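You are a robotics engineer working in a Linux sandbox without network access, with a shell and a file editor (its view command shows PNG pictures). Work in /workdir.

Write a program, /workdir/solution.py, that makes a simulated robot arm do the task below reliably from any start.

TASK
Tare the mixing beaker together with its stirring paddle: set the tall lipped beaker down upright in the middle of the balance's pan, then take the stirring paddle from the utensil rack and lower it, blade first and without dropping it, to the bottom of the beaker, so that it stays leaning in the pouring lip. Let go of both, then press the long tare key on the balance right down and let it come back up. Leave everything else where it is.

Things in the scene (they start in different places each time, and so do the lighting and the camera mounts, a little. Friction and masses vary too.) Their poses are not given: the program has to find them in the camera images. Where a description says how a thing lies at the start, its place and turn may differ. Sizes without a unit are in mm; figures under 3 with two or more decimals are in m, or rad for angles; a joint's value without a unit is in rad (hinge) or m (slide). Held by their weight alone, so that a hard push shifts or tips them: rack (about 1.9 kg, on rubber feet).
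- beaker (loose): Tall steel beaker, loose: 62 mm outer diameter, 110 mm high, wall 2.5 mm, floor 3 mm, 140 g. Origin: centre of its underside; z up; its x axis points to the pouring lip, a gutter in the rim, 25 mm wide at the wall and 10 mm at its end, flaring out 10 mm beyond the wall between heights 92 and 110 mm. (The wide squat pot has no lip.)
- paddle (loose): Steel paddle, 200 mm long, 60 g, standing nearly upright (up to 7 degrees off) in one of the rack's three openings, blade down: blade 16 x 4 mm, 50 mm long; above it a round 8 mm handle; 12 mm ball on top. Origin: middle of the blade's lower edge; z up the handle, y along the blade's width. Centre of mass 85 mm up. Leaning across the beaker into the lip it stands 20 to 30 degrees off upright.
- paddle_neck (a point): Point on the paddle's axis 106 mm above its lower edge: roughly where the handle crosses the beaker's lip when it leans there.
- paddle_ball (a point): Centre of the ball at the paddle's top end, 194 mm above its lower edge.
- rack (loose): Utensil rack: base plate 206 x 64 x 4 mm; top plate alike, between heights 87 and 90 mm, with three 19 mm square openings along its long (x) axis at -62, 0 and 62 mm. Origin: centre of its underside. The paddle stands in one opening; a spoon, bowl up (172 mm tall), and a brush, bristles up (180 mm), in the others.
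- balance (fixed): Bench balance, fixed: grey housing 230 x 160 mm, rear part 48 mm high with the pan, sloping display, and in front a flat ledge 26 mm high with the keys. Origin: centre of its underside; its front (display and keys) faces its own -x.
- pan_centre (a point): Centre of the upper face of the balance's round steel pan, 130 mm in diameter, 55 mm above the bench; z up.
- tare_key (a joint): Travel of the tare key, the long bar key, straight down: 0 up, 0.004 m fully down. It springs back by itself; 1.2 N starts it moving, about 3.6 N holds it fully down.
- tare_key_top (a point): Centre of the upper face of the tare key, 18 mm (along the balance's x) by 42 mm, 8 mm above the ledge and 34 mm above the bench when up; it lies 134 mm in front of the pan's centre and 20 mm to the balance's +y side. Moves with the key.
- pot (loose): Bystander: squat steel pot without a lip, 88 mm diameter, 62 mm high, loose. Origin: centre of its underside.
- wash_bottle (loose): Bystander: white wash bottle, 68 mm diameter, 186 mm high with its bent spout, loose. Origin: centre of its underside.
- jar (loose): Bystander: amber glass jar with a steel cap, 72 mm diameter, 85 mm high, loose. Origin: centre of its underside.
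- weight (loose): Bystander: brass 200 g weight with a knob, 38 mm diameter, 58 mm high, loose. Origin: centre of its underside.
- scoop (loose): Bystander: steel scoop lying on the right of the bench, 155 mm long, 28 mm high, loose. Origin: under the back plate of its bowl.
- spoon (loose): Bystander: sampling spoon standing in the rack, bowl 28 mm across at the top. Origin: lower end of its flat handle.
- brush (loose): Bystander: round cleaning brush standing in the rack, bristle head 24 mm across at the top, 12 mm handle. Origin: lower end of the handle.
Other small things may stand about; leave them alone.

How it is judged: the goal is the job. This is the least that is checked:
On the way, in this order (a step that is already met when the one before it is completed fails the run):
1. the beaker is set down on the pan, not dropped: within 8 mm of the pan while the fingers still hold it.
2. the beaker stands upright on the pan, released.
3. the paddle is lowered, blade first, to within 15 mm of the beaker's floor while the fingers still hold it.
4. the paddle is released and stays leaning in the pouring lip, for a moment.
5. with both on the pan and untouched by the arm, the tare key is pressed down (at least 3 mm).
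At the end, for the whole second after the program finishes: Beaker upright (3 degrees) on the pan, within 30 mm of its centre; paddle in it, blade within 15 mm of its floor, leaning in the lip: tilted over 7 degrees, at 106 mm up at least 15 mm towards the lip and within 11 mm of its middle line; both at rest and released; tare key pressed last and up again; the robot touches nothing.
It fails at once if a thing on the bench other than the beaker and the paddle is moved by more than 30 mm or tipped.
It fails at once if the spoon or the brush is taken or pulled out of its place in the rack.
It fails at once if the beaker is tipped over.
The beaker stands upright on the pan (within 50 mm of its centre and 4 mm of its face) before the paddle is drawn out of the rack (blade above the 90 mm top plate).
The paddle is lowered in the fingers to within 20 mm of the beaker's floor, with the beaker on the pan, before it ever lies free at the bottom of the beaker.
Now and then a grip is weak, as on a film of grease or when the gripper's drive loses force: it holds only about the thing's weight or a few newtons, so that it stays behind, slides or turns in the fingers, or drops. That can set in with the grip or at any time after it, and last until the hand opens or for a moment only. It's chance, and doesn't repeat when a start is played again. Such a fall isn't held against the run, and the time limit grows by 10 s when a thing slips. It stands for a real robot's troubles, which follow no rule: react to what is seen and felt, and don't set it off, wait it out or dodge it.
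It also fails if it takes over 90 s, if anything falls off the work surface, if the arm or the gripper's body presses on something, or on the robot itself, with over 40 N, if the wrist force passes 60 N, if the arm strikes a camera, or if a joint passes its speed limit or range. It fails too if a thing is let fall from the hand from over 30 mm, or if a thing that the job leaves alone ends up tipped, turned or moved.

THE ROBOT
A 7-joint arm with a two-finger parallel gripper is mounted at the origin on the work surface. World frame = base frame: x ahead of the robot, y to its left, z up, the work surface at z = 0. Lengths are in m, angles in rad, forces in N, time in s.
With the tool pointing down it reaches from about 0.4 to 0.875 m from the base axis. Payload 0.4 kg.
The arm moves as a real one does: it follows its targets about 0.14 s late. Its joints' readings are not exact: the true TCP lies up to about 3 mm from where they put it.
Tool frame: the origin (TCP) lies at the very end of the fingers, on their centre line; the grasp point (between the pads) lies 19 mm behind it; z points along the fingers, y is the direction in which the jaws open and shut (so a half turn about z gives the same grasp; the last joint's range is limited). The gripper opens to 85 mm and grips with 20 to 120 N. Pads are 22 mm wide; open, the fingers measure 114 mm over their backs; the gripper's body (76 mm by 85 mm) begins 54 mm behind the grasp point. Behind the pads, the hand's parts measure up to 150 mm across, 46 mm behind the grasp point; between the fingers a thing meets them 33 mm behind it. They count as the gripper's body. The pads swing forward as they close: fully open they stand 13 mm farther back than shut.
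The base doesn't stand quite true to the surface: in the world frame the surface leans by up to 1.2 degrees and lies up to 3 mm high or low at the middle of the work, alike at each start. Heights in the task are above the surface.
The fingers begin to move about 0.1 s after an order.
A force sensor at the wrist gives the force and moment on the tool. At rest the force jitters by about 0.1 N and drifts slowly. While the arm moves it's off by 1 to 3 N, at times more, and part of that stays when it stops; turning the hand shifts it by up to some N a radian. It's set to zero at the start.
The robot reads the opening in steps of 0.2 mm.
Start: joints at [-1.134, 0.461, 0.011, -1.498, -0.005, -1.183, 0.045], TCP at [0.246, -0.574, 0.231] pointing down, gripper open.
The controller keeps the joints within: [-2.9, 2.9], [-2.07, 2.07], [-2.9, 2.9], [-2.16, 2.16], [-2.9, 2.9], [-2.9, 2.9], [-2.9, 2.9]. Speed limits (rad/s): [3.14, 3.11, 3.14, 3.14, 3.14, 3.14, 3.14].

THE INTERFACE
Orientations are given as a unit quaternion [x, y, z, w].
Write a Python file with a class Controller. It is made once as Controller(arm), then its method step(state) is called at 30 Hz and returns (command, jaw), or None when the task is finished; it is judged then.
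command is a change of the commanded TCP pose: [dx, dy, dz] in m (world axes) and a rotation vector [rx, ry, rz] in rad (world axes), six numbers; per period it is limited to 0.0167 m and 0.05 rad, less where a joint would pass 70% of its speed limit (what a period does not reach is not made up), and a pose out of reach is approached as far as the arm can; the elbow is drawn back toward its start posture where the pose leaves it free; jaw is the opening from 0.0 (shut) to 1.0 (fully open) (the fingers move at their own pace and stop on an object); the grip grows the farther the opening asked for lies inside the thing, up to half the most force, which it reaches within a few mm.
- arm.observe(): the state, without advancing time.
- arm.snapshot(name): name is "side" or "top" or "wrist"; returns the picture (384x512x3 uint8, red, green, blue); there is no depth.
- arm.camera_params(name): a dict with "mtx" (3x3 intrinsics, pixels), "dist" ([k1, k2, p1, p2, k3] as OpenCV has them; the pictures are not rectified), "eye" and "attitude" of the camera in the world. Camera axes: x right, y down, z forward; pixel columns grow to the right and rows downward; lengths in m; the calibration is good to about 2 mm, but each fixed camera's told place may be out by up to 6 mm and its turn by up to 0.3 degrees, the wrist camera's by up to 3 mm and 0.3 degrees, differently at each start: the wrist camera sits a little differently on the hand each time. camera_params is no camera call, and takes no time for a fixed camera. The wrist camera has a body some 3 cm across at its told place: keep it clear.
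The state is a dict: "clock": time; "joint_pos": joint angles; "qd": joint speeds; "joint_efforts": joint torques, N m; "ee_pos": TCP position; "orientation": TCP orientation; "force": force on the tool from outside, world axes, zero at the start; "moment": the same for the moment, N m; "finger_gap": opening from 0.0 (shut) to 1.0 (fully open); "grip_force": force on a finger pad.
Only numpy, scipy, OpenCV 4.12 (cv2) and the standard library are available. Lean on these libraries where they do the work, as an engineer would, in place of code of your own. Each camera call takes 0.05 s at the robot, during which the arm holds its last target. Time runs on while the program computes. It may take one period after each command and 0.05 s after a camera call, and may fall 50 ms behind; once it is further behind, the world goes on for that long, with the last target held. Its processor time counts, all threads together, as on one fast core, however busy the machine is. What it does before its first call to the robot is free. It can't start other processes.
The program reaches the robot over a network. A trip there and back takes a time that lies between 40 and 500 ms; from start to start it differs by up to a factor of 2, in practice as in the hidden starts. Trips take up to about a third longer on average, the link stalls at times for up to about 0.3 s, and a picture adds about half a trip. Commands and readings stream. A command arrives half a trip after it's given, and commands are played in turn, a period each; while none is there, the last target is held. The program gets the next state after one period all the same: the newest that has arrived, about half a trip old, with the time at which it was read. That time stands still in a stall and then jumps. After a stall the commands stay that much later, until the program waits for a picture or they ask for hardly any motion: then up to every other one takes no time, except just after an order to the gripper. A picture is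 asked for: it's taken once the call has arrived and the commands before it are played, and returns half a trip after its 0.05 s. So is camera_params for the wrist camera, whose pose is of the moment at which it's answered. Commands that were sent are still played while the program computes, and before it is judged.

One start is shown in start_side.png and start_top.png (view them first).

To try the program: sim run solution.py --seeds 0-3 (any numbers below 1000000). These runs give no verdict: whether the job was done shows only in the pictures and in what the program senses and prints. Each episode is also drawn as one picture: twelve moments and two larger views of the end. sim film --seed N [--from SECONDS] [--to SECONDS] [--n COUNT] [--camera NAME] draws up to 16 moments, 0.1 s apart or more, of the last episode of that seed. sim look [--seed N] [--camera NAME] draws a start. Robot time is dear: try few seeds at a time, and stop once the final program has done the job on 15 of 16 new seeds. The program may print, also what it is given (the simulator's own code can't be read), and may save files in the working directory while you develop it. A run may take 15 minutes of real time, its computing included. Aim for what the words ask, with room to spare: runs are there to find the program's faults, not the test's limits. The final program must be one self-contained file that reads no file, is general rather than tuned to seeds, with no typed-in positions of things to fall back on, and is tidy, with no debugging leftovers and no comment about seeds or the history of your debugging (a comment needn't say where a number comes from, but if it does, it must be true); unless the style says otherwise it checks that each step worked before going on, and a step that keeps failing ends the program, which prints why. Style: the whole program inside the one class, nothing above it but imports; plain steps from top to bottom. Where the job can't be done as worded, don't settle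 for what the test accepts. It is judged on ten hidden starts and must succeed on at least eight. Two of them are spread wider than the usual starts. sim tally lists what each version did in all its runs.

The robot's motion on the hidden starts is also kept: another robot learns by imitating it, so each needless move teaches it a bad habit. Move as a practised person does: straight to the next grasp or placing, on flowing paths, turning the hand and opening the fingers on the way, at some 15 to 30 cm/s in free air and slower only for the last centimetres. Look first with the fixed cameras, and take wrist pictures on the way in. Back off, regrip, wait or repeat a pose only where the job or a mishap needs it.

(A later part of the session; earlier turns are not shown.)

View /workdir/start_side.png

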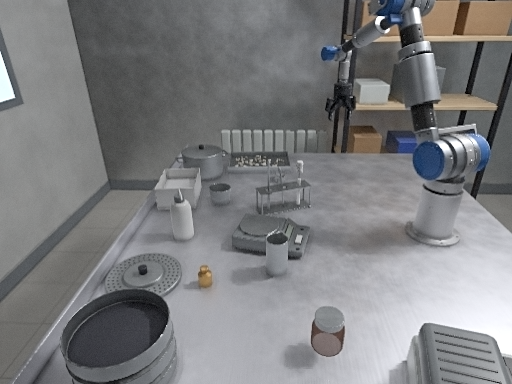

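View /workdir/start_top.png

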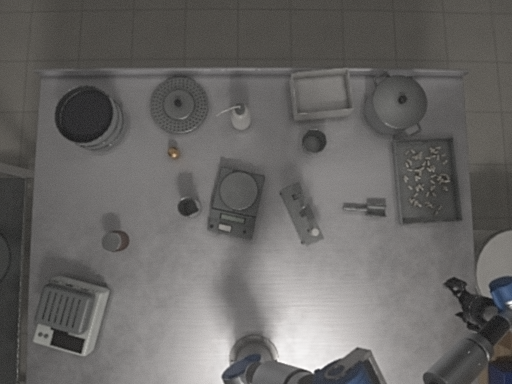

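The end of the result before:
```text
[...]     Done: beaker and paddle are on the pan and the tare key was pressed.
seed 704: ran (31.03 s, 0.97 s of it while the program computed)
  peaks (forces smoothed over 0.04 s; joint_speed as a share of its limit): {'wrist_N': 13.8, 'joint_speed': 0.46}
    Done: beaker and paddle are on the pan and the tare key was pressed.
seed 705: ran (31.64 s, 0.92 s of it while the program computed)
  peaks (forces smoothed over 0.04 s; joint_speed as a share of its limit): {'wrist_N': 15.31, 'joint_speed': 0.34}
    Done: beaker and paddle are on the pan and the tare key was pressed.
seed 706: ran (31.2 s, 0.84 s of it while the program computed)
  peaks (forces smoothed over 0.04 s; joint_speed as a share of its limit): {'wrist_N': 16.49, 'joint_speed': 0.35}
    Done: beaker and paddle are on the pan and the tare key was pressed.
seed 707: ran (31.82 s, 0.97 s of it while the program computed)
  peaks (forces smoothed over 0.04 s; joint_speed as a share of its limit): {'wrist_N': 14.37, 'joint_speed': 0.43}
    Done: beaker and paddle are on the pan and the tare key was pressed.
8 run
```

```bash
cd /workdir; sim run solution.py --seeds 708-715 | grep -v -e drawn -e printed; sim tally | tail -4
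```

```text
seed 708: ran (37.29 s, 0.92 s of it while the program computed)
  peaks (forces smoothed over 0.04 s; joint_speed as a share of its limit): {'wrist_N': 14.78, 'joint_speed': 0.29}
    Trying again: the grip on the beaker went weak.
    Done: beaker and paddle are on the pan and the tare key was pressed.
seed 709: ran (31.06 s, 0.9 s of it while the program computed)
  peaks (forces smoothed over 0.04 s; joint_speed as a share of its limit): {'wrist_N': 25.05, 'joint_speed': 0.45}
    Done: beaker and paddle are on the pan and the tare key was pressed.
seed 710: ran (30.74 s, 0.95 s of it while the program computed)
  peaks (forces smoothed over 0.04 s; joint_speed as a share of its limit): {'wrist_N': 17.06, 'joint_speed': 0.53}
    Done: beaker and paddle are on the pan and the tare key was pressed.
seed 711: ran (33.17 s, 1.03 s of it while the program computed)
  peaks (forces smoothed over 0.04 s; joint_speed as a share of its limit): {'wrist_N': 20.93, 'joint_speed': 0.51}
    Done: beaker and paddle are on the pan and the tare key was pressed.
seed 712: ran (48.91 s, 0.98 s of it while the program computed)
  peaks (forces smoothed over 0.04 s; joint_speed as a share of its limit): {'wrist_N': 18.45, 'joint_speed': 0.39}
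    Trying again: the grip on the beaker went weak.
    Trying again: the grip on the beaker went weak.
    Done: beaker and paddle are on the pan and the tare key was pressed.
seed 713: ran (29.99 s, 0.92 s of it while the program computed)
  peaks (forces smoothed over 0.04 s; joint_speed as a share of its limit): {'wrist_N': 22.6, 'joint_speed': 0.51}
    Done: beaker and paddle are on the pan and the tare key was pressed.
seed 714: ran (31.71 s, 0.97 s of it while the program computed)
  peaks (forces smoothed over 0.04 s; joint_speed as a share of its limit): {'wrist_N': 26.93, 'joint_speed': 0.51}
    Done: beaker and paddle are on the pan and the tare key was pressed.
seed 715: ran (33.32 s, 0.92 s of it while the program computed)
  peaks (forces smoothed over 0.04 s; joint_speed as a share of its limit): {'wrist_N': 12.76, 'joint_speed': 0.44}
    Done: beaker and paddle are on the pan and the tare key was pressed.
8 run
version 16, dev/probe3.py: 110 runs, on seeds 304,308,400-447,600-659; peak wrist force 0 N, highest fall 0 mm, largest shift of a thing to be left alone 0 mm
version 17, solution.py: 10 runs, on seeds 304,308,500-507; peak wrist force 22 N, highest fall 0 mm, largest shift of a thing to be left alone 0 mm
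version 18, dev/run.py: 2 runs, on seeds 501,506; peak wrist force 17 N, highest fall 0 mm, largest shift of a thing to be left alone 0 mm
version 19, solution.py as it stands: 17 runs, on seeds 506,700-715; peak wrist force 27 N, highest fall 0 mm, largest shift of a thing to be left alone 0 mm
```

```bash
cd /workdir; cat > dev/tile.py <<'E'
import subprocess,cv2,numpy as np,glob
T=dict(zip(range(700,716),[28.87,29.22,30.89,31.69,31.03,31.64,31.2,31.82,37.29,31.06,30.74,33.17,48.91,29.99,31.71,33.32]))
def film(s,t,cam):
    o=subprocess.run(f'sim film --seed {s} --from {t-.1:.2f} --to {t:.2f} --n 1 --camera {cam}',shell=True,capture_output=True,text=True).stdout
    return cv2.imread(o.split()[-1])
A=[];B=[]
for s,t in T.items():
    a=film(s,t-4.3,'wrist'); b=film(s,t,'top'); h,w=b.shape[:2]
    if s==700: print(a.shape,b.shape)
    A.append(cv2.resize(a,(400,300))); B.append(cv2.resize(b[int(.3*h):int(.64*h),int(.33*w):int(.67*w)],(400,300),interpolation=cv2.INTER_CUBIC))
for L,f in((A,'a'),(B,'b')): cv2.imwrite(f'pics/{f}.png',np.uint8(255*(np.vstack([np.hstack(L[i:i+4]) for i in range(0,16,4)])/255)**.75))
E
python dev/tile.py
```

View /workdir/pics/a.png

View /workdir/pics/b.png

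```text
(450, 1200, 3) (450, 1200, 3)
```

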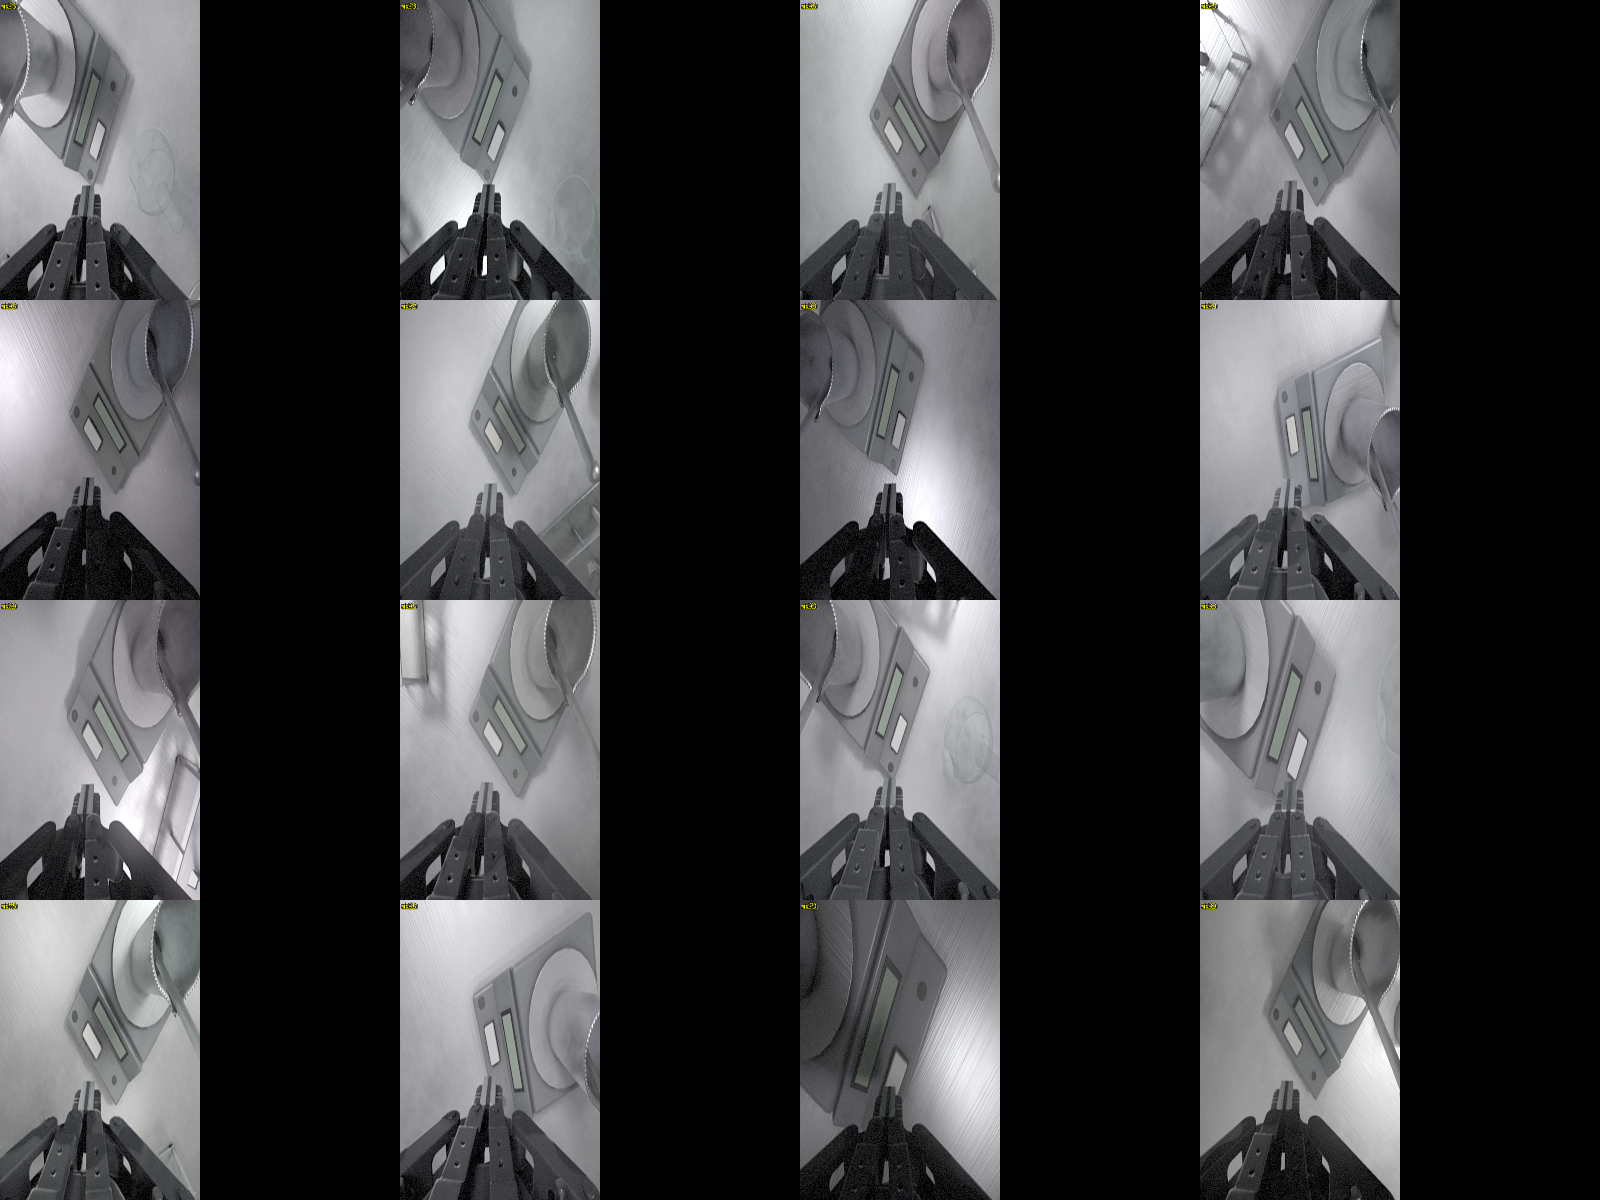

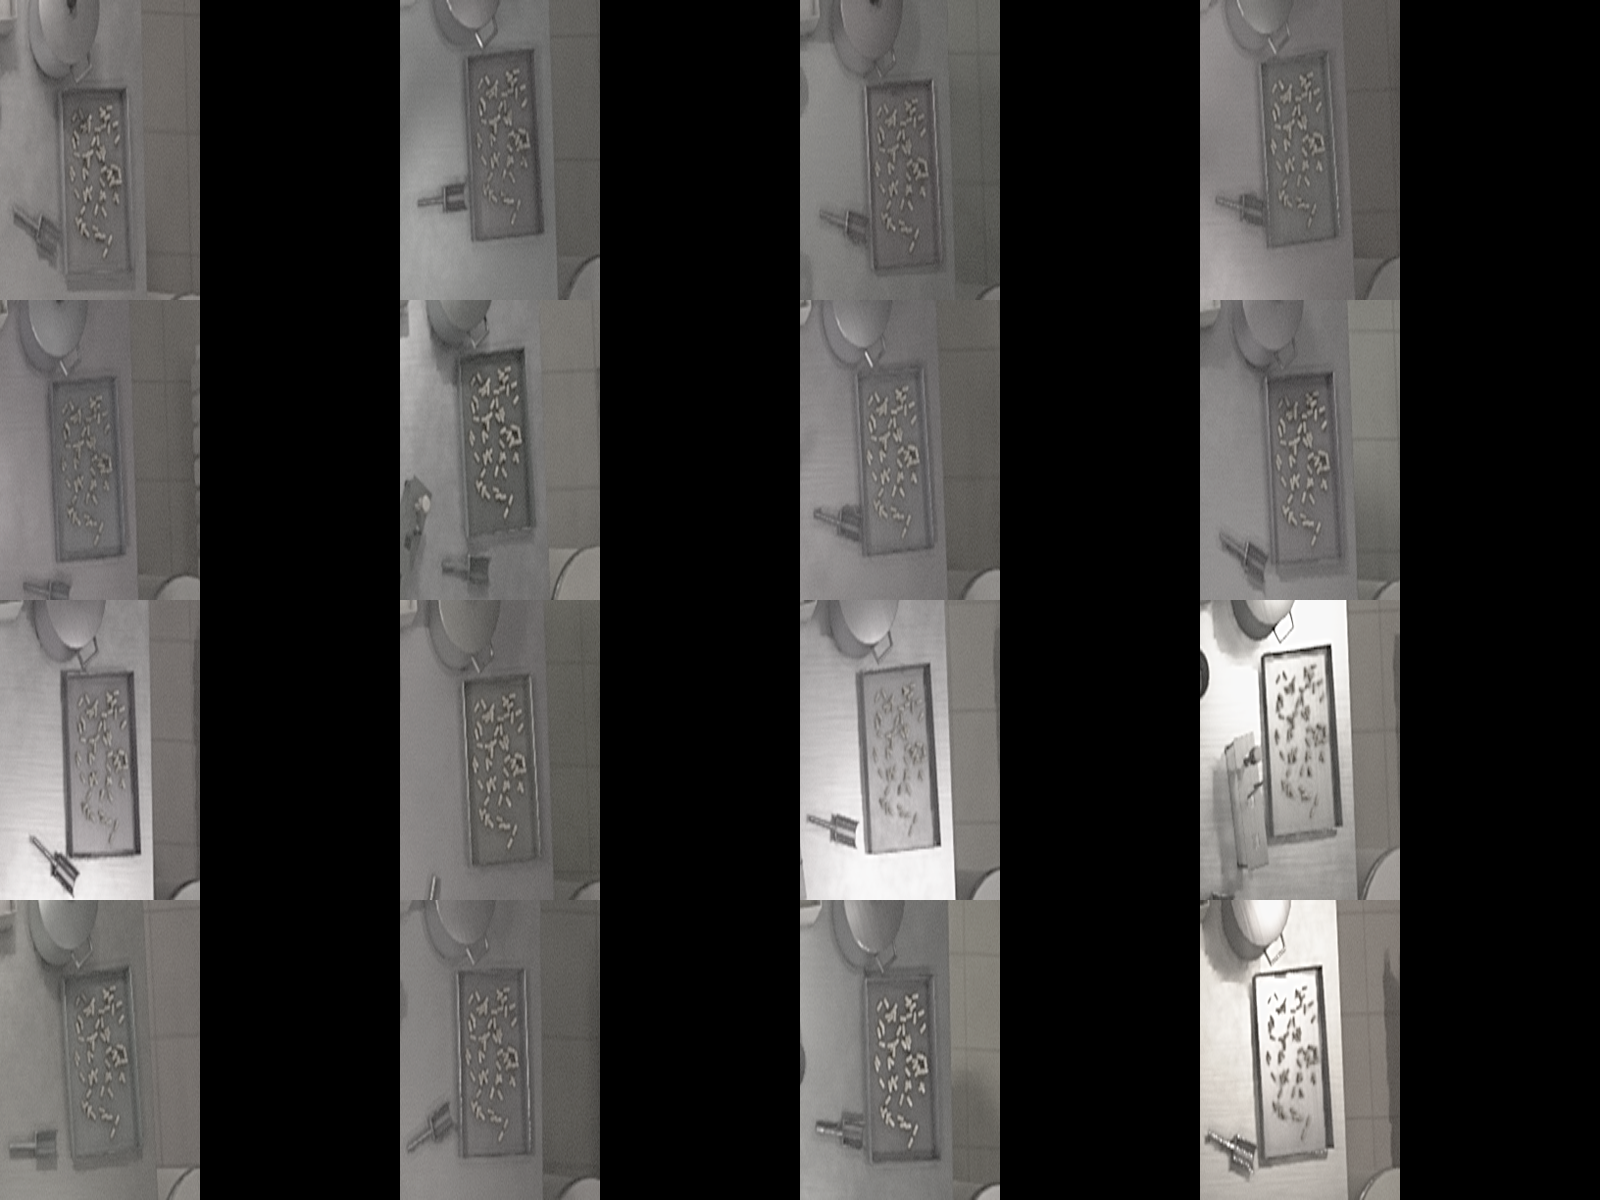

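```bash
cd /workdir; sed -i 's/return cv2.imread(o.split()\[-1\])/return cv2.imread(o.split()[-1])[:,:600]/; s/t-4.3/t-(5.6 if s not in (711,713,714) else 6.2)/' dev/tile.py; python dev/tile.py
```

View /workdir/pics/a.png

View /workdir/pics/b.png

```text
(450, 600, 3) (450, 600, 3)
```

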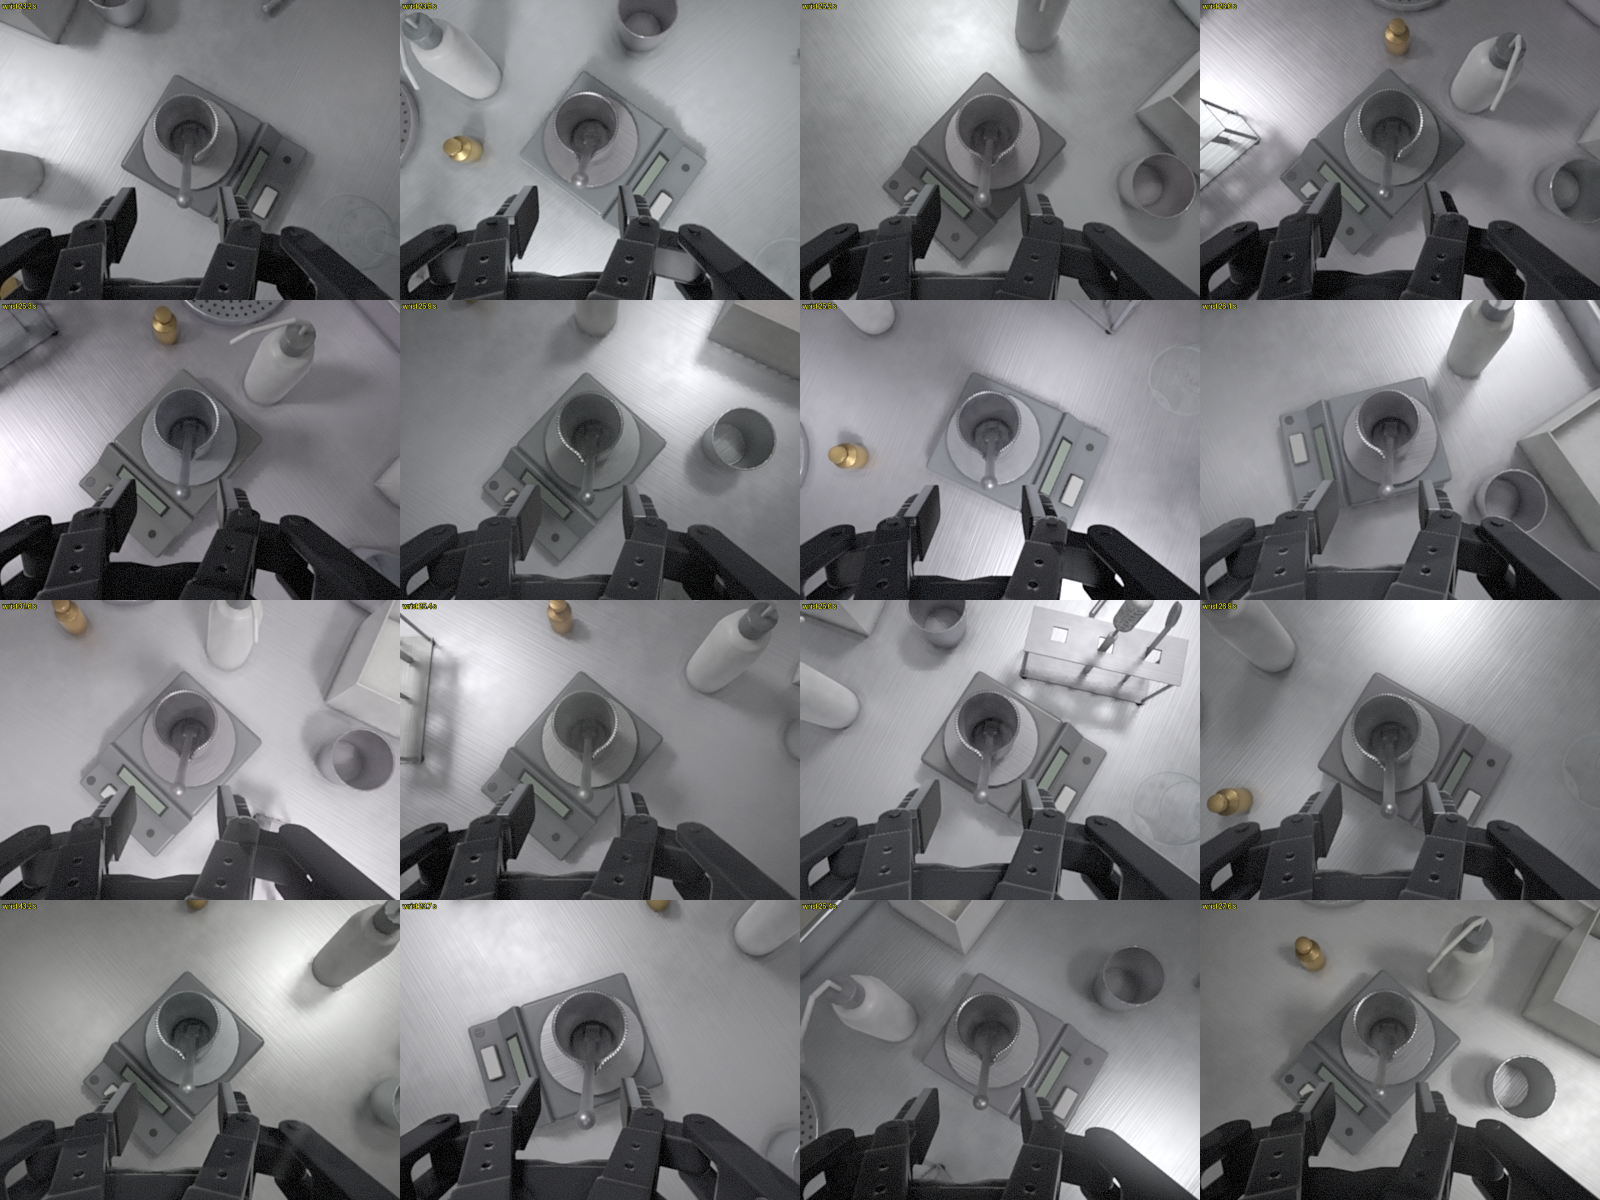

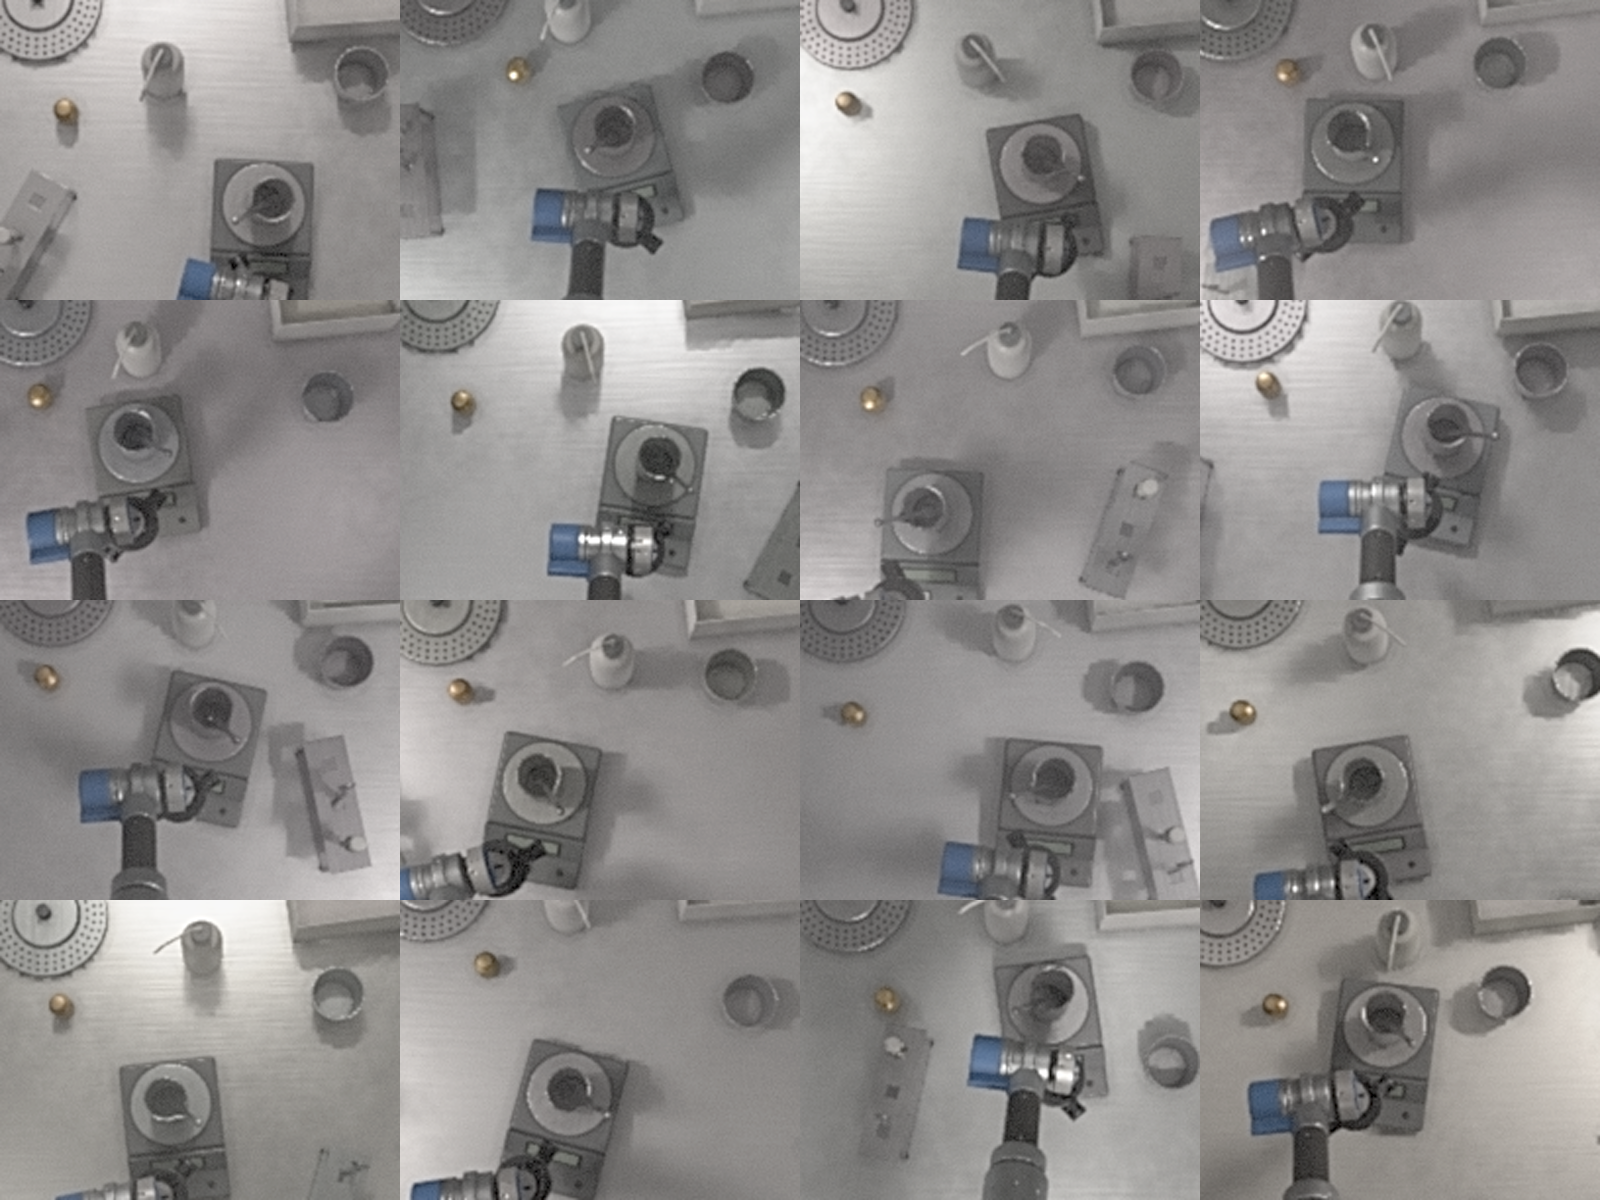

